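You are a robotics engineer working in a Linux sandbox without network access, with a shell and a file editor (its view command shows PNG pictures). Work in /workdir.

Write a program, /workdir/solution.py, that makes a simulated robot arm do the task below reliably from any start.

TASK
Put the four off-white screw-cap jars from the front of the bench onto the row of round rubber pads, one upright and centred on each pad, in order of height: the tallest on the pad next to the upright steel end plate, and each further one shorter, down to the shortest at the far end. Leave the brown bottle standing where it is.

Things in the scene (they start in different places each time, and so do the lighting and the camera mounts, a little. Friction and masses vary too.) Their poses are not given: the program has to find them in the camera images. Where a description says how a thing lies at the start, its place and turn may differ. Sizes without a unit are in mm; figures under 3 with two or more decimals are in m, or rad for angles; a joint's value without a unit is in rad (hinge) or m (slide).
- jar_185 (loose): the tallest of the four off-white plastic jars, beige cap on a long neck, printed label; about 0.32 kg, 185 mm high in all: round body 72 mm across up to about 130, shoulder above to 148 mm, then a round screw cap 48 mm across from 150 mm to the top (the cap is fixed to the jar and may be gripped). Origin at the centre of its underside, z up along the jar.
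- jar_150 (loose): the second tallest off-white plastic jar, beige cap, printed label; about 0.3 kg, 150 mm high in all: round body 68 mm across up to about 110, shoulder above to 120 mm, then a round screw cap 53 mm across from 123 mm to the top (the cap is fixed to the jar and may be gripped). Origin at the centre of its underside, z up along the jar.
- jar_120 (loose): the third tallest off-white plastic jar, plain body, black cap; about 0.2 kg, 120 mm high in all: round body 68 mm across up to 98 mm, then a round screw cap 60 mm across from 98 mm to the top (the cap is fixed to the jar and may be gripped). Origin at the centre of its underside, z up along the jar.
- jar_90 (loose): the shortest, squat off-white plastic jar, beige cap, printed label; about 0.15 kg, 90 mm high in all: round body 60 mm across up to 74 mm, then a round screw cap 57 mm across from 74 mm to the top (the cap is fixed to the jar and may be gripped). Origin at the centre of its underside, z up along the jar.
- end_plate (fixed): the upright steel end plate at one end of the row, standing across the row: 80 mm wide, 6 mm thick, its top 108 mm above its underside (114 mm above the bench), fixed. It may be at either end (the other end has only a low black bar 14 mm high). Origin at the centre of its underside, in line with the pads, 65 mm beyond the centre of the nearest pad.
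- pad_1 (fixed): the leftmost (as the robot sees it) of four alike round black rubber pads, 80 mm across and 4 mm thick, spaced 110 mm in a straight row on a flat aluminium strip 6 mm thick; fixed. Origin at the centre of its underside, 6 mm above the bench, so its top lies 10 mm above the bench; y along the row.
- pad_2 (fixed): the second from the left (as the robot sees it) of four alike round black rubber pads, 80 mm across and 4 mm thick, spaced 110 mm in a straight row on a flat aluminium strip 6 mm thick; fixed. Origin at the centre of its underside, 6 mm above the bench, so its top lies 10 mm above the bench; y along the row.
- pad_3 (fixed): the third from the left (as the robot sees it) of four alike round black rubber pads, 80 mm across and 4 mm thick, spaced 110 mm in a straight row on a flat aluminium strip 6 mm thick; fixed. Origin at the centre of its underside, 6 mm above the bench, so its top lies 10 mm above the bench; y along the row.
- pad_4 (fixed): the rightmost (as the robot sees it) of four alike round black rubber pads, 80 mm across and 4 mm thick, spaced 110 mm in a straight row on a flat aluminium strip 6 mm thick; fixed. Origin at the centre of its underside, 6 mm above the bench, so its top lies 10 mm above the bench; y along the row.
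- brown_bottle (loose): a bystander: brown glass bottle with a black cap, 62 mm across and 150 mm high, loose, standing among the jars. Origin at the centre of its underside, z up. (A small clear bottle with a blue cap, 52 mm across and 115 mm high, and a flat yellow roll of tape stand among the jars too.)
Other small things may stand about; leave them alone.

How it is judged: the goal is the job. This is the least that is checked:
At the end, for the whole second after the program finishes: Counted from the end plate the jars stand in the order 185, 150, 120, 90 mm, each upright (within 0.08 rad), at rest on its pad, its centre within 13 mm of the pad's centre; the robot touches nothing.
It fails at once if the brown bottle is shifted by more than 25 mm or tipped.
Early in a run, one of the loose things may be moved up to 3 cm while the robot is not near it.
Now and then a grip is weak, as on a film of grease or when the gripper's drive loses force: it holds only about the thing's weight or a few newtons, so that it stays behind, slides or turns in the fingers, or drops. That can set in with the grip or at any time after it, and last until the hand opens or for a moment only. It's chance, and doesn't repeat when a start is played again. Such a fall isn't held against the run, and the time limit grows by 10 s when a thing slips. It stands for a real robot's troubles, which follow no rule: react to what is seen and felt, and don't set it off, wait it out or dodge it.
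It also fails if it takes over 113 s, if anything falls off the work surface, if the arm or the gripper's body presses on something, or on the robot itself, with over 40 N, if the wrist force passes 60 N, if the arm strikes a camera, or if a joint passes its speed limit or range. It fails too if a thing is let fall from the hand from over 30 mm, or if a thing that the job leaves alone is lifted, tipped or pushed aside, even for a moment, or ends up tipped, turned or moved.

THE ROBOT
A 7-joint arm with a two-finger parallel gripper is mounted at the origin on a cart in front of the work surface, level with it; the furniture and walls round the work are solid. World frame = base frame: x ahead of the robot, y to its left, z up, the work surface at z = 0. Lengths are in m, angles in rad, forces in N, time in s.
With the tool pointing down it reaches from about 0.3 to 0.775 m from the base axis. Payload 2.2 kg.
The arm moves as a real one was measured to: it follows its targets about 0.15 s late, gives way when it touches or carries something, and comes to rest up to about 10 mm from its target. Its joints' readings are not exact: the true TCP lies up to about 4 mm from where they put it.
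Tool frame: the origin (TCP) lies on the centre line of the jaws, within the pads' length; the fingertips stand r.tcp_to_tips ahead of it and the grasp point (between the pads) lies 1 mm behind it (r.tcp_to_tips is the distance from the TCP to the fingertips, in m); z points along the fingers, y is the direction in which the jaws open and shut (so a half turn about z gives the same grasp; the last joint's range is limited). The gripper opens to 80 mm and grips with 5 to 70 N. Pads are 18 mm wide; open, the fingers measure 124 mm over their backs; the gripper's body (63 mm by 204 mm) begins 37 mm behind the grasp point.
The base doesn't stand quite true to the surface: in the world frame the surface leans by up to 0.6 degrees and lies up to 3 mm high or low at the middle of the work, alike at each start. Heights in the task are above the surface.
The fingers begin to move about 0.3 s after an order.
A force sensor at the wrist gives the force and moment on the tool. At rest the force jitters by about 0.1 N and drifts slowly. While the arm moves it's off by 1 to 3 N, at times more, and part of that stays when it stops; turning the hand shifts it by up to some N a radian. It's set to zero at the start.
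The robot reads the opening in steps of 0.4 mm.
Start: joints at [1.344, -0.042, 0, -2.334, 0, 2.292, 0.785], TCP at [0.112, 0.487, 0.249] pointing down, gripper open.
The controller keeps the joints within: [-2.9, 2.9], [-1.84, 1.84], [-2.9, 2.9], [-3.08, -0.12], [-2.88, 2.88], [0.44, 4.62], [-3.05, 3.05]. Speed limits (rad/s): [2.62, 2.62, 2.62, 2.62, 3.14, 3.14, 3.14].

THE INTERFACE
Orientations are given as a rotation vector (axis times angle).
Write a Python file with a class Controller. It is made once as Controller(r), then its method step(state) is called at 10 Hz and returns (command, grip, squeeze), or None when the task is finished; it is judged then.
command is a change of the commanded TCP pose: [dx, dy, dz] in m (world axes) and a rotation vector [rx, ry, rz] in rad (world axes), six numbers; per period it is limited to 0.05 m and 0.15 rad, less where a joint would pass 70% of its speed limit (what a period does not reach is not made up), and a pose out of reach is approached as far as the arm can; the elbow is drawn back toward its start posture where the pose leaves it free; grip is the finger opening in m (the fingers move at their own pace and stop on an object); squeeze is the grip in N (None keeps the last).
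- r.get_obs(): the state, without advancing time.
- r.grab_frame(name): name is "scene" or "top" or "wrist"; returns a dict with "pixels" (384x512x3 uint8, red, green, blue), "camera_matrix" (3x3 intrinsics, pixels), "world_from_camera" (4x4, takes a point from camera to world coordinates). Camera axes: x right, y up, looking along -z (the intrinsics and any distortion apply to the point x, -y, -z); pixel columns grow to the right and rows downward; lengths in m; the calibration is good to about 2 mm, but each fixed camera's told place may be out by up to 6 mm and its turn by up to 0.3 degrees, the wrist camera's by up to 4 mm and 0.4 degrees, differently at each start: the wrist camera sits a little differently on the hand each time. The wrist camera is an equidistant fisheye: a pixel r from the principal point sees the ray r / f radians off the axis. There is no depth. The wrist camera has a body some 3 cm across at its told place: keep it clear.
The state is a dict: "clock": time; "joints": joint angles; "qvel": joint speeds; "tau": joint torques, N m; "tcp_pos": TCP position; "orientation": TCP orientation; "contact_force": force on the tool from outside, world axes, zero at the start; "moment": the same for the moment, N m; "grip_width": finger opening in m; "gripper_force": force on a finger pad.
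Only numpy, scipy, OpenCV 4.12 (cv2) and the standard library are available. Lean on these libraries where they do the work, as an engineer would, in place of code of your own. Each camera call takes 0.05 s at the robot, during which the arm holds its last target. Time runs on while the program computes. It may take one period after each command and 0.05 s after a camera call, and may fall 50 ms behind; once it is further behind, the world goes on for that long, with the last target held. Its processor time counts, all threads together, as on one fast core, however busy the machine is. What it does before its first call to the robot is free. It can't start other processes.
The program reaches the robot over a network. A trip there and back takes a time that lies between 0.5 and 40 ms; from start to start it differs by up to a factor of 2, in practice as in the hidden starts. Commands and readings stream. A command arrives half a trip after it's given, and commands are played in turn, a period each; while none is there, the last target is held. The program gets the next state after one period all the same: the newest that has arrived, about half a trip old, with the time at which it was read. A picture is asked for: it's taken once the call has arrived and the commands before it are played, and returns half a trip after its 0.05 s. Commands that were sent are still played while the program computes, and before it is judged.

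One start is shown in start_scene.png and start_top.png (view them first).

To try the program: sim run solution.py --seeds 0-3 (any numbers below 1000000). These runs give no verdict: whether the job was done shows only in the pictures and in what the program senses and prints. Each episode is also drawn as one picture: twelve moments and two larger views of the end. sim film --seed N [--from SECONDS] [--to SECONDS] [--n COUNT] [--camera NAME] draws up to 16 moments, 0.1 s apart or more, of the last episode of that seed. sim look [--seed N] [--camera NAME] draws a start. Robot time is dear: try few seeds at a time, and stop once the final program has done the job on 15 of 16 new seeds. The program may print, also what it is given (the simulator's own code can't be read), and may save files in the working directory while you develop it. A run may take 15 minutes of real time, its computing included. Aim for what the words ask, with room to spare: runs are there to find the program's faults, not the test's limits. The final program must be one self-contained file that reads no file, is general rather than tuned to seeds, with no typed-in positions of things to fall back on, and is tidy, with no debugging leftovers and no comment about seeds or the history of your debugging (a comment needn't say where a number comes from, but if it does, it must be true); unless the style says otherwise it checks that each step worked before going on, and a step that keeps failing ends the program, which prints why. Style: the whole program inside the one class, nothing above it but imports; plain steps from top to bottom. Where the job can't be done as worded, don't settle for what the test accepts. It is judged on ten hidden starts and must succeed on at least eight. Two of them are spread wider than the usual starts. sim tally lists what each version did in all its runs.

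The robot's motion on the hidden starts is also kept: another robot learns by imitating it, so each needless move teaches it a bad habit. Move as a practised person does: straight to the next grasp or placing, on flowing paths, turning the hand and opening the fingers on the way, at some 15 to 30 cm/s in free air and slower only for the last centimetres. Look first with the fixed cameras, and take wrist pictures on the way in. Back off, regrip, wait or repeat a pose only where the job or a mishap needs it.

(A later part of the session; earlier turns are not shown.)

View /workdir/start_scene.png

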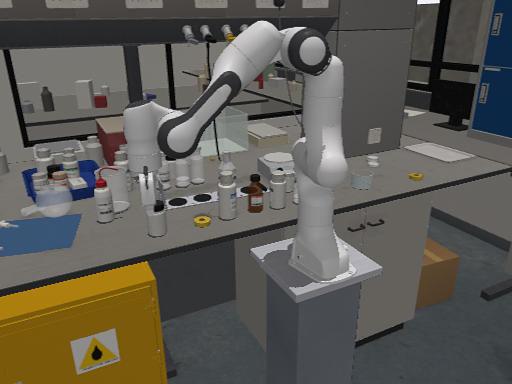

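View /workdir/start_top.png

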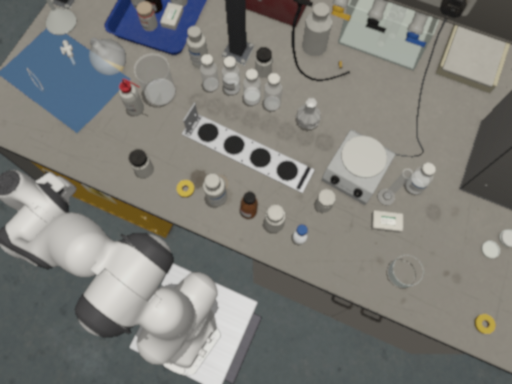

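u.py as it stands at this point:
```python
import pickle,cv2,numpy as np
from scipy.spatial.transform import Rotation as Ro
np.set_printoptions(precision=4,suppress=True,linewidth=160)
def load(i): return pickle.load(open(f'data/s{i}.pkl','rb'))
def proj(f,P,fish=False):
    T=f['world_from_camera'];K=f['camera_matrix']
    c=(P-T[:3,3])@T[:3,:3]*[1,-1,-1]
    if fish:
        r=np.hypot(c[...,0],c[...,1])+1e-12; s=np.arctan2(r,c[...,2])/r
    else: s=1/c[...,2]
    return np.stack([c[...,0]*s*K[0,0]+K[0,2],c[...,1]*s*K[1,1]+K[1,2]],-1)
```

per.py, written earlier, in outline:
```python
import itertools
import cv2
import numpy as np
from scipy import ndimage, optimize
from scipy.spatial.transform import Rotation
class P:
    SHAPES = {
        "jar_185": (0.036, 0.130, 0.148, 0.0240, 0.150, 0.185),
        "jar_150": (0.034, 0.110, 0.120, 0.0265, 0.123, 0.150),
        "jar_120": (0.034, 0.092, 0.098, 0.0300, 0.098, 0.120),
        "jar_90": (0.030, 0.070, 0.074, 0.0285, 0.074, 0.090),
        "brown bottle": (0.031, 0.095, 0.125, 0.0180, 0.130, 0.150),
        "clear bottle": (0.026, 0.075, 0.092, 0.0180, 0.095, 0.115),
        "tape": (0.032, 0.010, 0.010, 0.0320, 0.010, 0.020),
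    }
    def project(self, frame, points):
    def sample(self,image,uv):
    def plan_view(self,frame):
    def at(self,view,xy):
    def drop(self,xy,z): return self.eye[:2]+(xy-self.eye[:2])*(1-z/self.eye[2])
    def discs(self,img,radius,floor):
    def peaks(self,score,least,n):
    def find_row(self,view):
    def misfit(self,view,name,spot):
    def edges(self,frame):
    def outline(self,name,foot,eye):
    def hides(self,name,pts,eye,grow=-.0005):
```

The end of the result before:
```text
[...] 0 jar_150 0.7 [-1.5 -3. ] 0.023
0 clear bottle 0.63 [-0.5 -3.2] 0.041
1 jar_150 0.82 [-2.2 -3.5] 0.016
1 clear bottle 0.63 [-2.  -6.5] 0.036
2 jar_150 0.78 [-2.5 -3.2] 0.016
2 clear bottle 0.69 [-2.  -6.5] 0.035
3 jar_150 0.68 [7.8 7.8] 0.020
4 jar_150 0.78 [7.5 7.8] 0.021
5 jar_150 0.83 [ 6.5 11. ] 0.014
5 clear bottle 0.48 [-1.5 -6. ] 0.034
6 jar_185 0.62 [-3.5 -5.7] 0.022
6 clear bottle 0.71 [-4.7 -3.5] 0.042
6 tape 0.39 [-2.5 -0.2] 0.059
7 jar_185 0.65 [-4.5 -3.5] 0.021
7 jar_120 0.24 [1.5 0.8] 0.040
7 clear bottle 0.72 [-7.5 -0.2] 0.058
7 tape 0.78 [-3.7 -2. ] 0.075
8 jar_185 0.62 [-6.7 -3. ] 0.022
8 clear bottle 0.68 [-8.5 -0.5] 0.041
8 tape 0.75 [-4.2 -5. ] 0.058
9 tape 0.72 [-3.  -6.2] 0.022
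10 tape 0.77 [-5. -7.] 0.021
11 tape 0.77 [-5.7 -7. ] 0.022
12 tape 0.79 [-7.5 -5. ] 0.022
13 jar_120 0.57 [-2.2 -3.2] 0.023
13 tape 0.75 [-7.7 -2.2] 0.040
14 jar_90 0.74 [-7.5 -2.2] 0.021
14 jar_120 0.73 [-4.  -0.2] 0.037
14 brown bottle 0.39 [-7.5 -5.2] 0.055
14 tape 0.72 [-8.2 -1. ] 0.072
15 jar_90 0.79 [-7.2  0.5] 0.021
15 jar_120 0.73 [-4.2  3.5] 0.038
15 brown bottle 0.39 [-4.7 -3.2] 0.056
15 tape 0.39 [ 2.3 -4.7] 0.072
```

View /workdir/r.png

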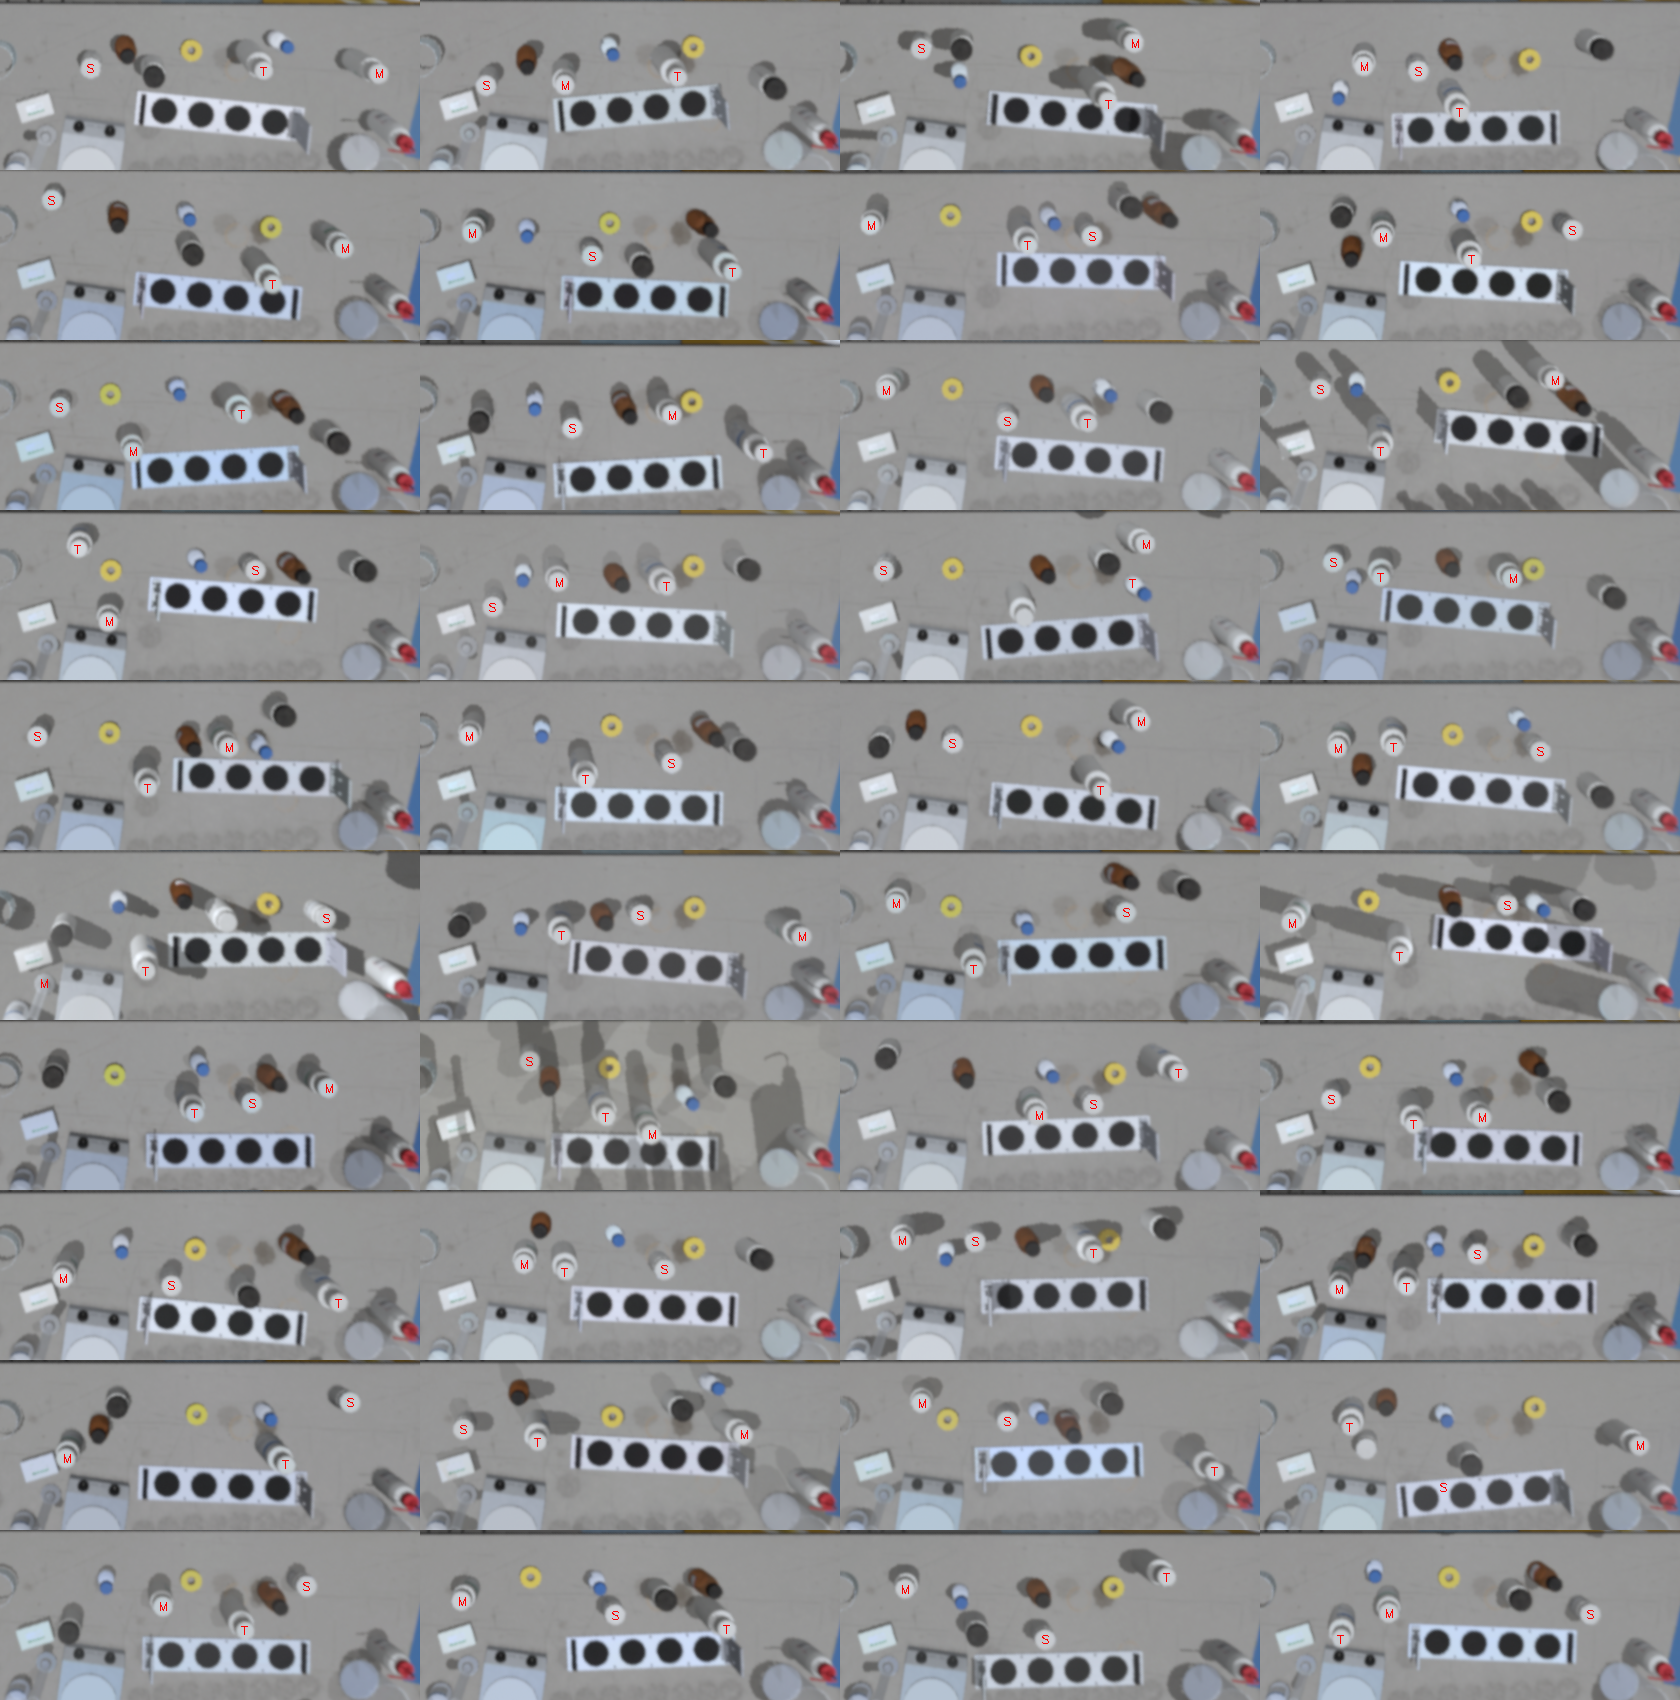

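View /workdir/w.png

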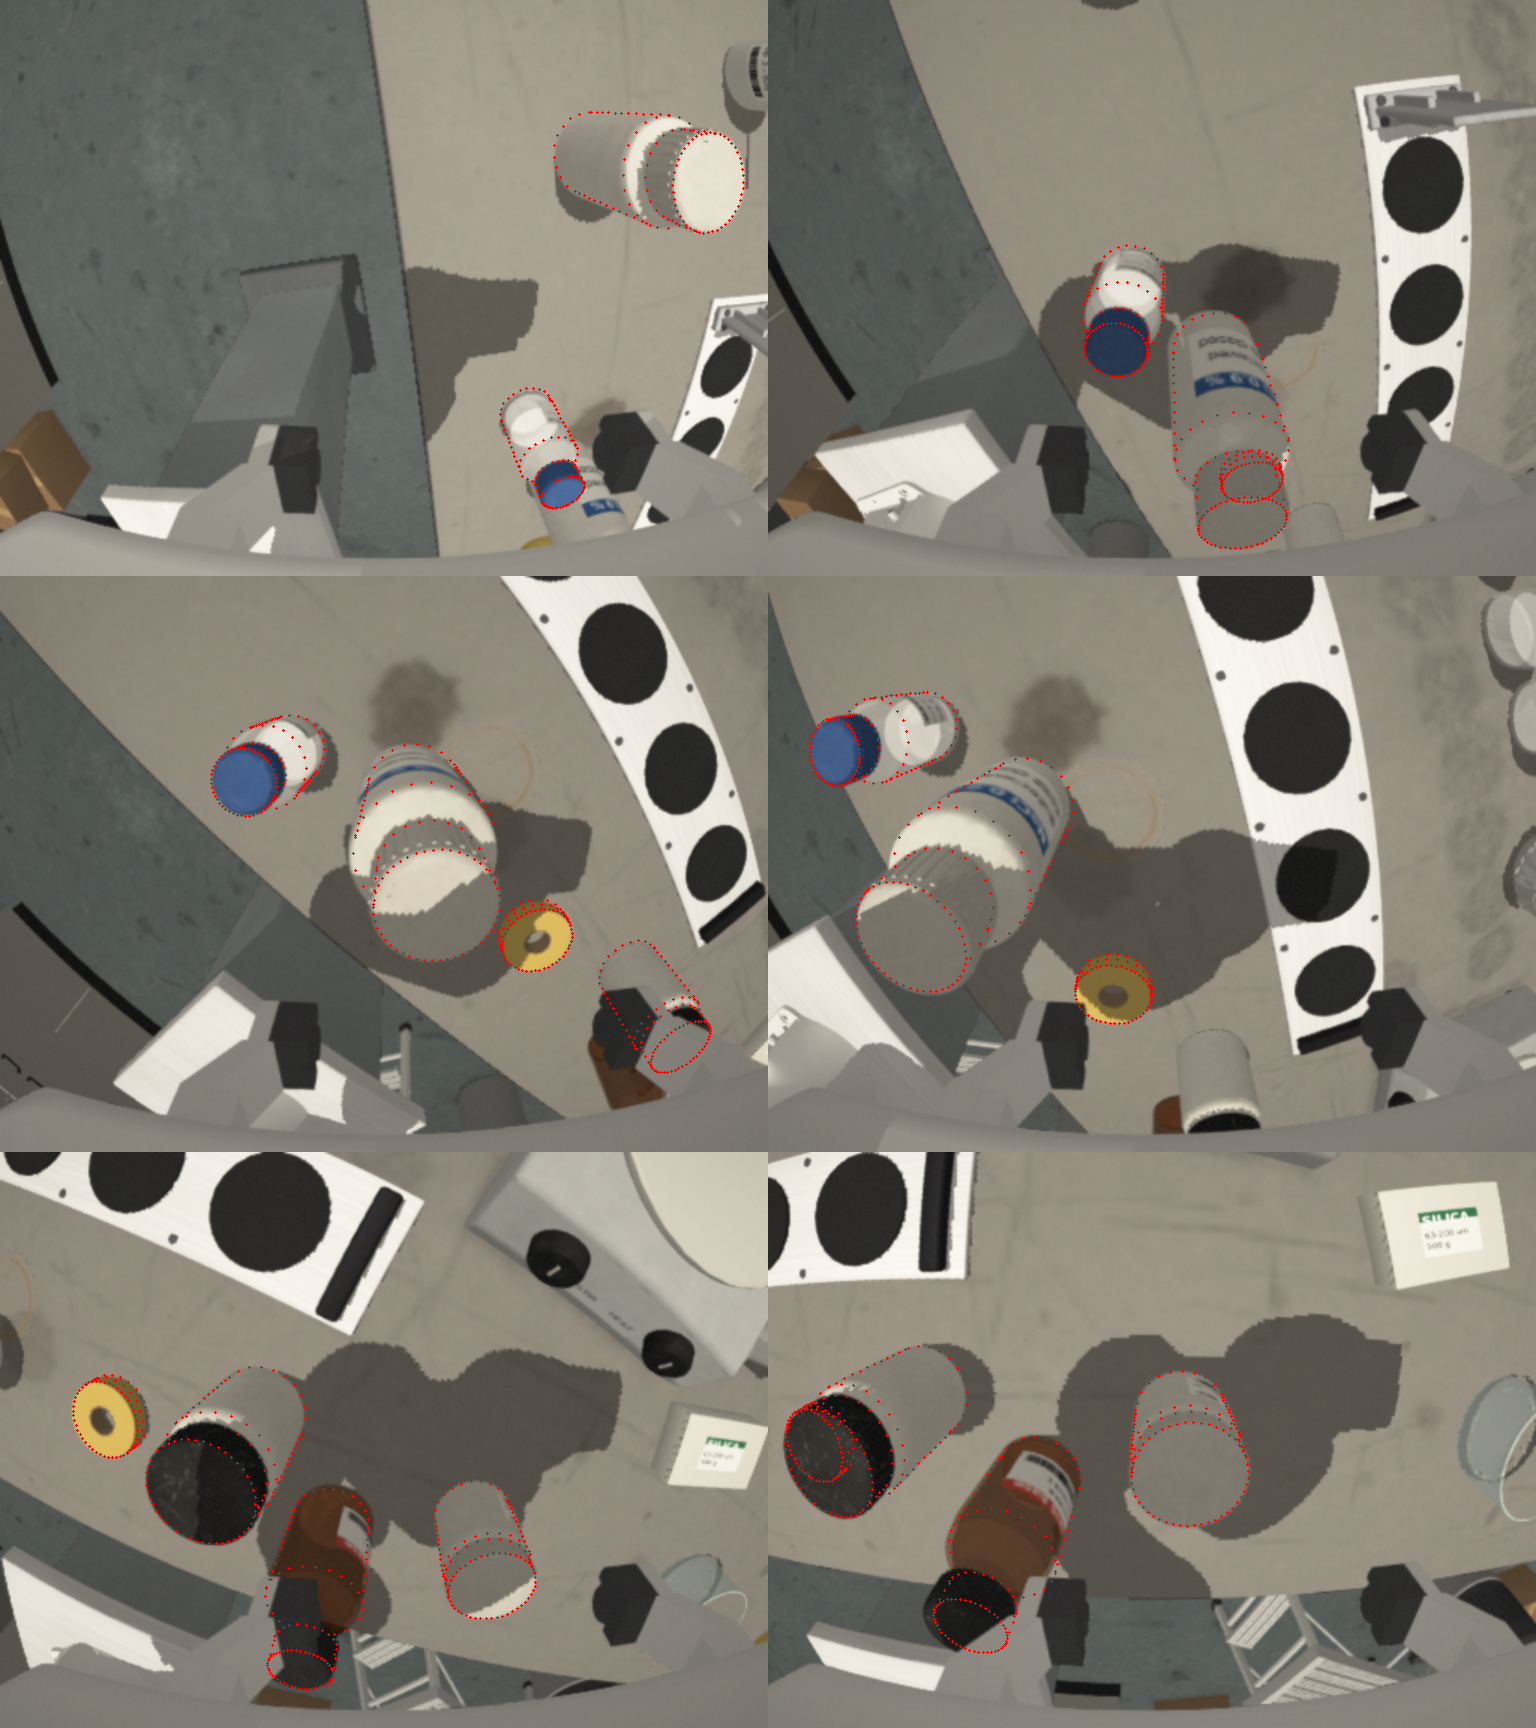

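```bash
cd /workdir; python3 - <<'E'
from u import *
log,fr=pickle.load(open('data/fly.pkl','rb'))
med=np.median([f['pixels'] for f in fr],0).astype('u1')
r=[]
for i in (-1,1,2,5):
    d=load(max(i,0));f=d['wrist'];o=d['obs'];R=Ro.from_rotvec(o['orientation']).as_matrix()
    im=med if i<0 else f['pixels']
    im=cv2.resize((255*(im[255:375,150:490,::-1]/255)**.6).astype('u1'),None,fx=4,fy=4,interpolation=cv2.INTER_CUBIC)
    for s in(-1,1):
        P=np.array([[.009,.04*s,.008],[-.009,.04*s,.008],[-.009,.04*s,-.01],[.009,.04*s,-.01]])
        uv=(proj(f,P@R.T+o['tcp_pos'],True)-[150,255]+.5)*4
        cv2.polylines(im,[uv.astype('i4')],True,(0,0,255))
    r.append(im)
cv2.imwrite('r.png',np.vstack(r))
E
sim film --seed 0 --from 2.9 --to 4.4 --n 16 --camera wrist
```

View /workdir/r.png

```text
picture: /workdir/pics/part_0_0.png
```

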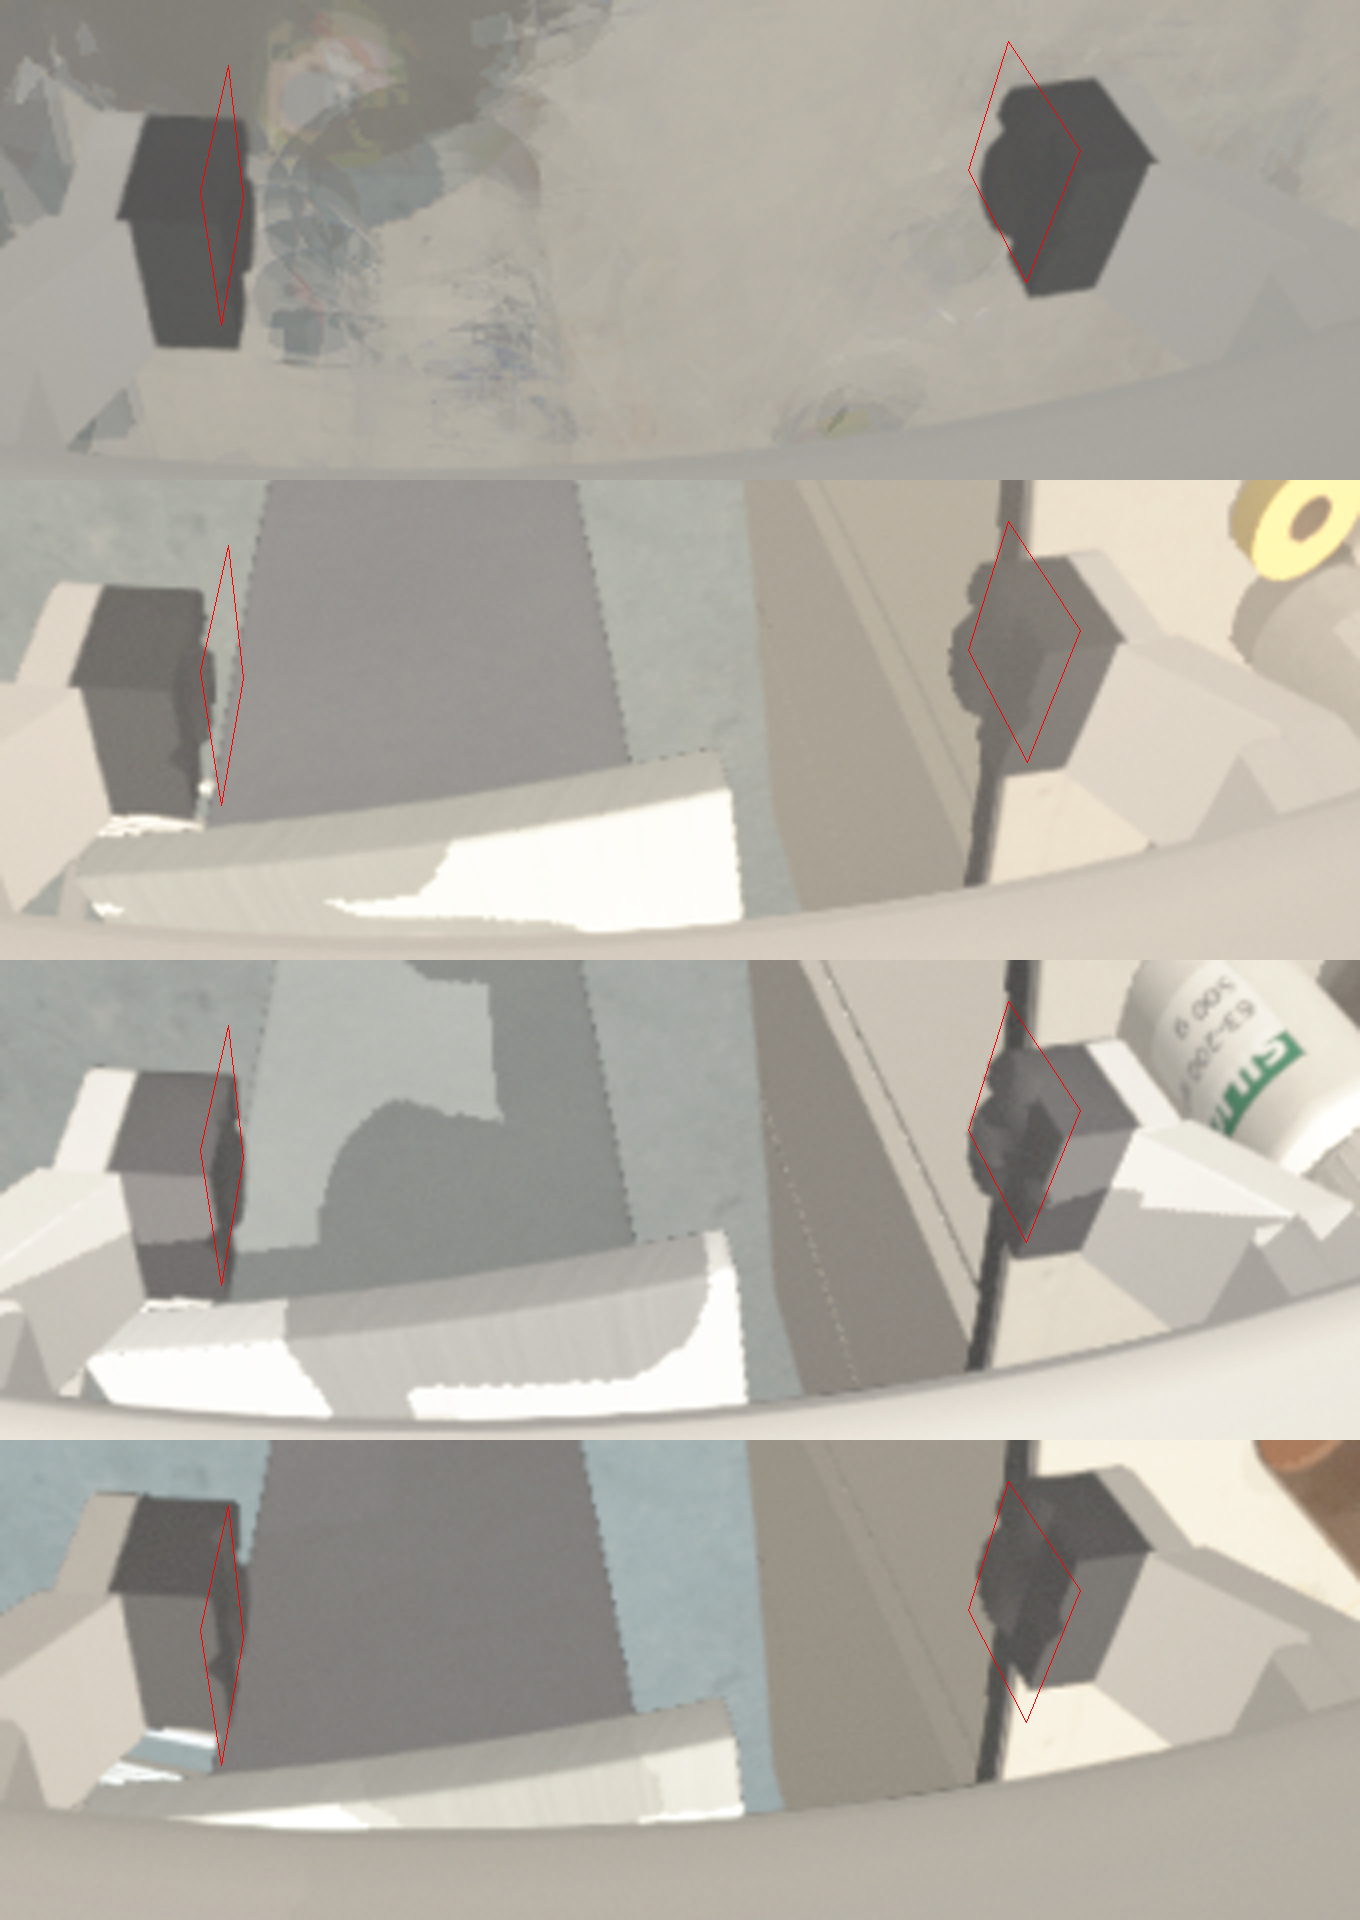

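```bash
cd /workdir; cat > t3.py <<'E'
from u import *; from per import P
from scipy.optimize import least_squares
p=P()
def tool(i):
    d=load(i);f=dict(d['wrist']);o=d['obs'];T=np.eye(4);T[:3,:3]=Ro.from_rotvec(o['orientation']).as_matrix();T[:3,3]=o['tcp_pos']
    f['world_from_camera']=np.linalg.inv(T)@f['world_from_camera'];f['fisheye']=1;p.edges(f);return f
F=[tool(i) for i in range(40)]
uv=np.array([[(245,120),(150,116),(118,217),(133,221),(157,346),(239,349)],[(1010,87),(1096,78),(1155,160),(1147,167),(1097,286),(1031,297)]])/4-.5+[150,255]
def model(q):
    a,y0,y1,y2,z1,z0=q
    c=np.array([[a,y0,z1],[a,y1,z1],[a,y1,z0],[a,y2,z0],[-a,y2,z0],[-a,y0,z0]]); return np.array([c*[1,-1,1],c])
r=least_squares(lambda q:np.r_[(p.project(F[0],model(q[:6])+[q[6],q[7],0])-uv).ravel()],[.009,.04,.05,.05,.008,-.01,0,0]);print(r.x,abs(r.fun).max())
M=model(r.x[:6]);pts=[];tan=[]
for c in M:
    for i,j in((0,1),(1,2),(3,4),(4,5)):
        for t in np.linspace(.15,.85,8): pts.append(c[i]+t*(c[j]-c[i]));tan.append(c[j]-c[i])
pts,tan=np.array(pts),np.array(tan);S=[]
for f in F:
    o=[(*p.match(f,pts+[0,0,z],tan,.008,.0005),z) for z in np.arange(-.008,.0081,.0005)]
    s,xy,z=max(o,key=lambda a:a[0]);S.append([s,*xy*1e3,z*1e3])
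S=np.array(S);print(S.round(2).T,S.mean(0),S.std(0),np.linalg.norm(S[:,1:]-S[:,1:].mean(0),axis=1).round(1))
E
python3 t3.py
```

View /workdir/pics/part_0_0.png

```text
[ 0.0005  0.0022  0.0028  0.0027 -0.0788 -0.0797  0.0747 -0.02  ] 2.3696336754451295
[[ 0.   0.   0.   0.   0.   0.   0.   0.   0.   0.   0.   0.   0.   0.   0.   0.   0.   0.   0.   0.   0.   0.   0.   0.   0.   0.   0.   0.   0.   0.   0.
   0.   0.   0.   0.   0.   0.   0.   0.   0. ]
 [-8.5 -8.5 -8.5 -8.5 -8.5 -8.5 -8.5 -8.5 -8.5 -8.5 -8.5 -8.5 -8.5 -8.5 -8.5 -8.5 -8.5 -8.5 -8.5 -8.5 -8.5 -8.5 -8.5 -8.5 -8.5 -8.5 -8.5 -8.5 -8.5 -8.5 -8.5
  -8.5 -8.5 -8.5 -8.5 -8.5 -8.5 -8.5 -8.5 -8.5]
 [-8.5 -8.5 -8.5 -8.5 -8.5 -8.5 -8.5 -8.5 -8.5 -8.5 -8.5 -8.5 -8.5 -8.5 -8.5 -8.5 -8.5 -8.5 -8.5 -8.5 -8.5 -8.5 -8.5 -8.5 -8.5 -8.5 -8.5 -8.5 -8.5 -8.5 -8.5
  -8.5 -8.5 -8.5 -8.5 -8.5 -8.5 -8.5 -8.5 -8.5]
 [-8.  -8.  -8.  -8.  -8.  -8.  -8.  -8.  -8.  -8.  -8.  -8.  -8.  -8.  -8.  -8.  -8.  -8.  -8.  -8.  -8.  -8.  -8.  -8.  -8.  -8.  -8.  -8.  -8.  -8.  -8.
  -8.  -8.  -8.  -8.  -8.  -8.  -8.  -8.  -8. ]] [ 0.  -8.5 -8.5 -8. ] [0. 0. 0. 0.] [0. 0. 0. 0. 0. 0. 0. 0. 0. 0. 0. 0. 0. 0. 0. 0. 0. 0. 0. 0. 0. 0. 0. 0. 0. 0. 0. 0. 0. 0. 0. 0. 0. 0. 0. 0. 0. 0. 0. 0.]
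```

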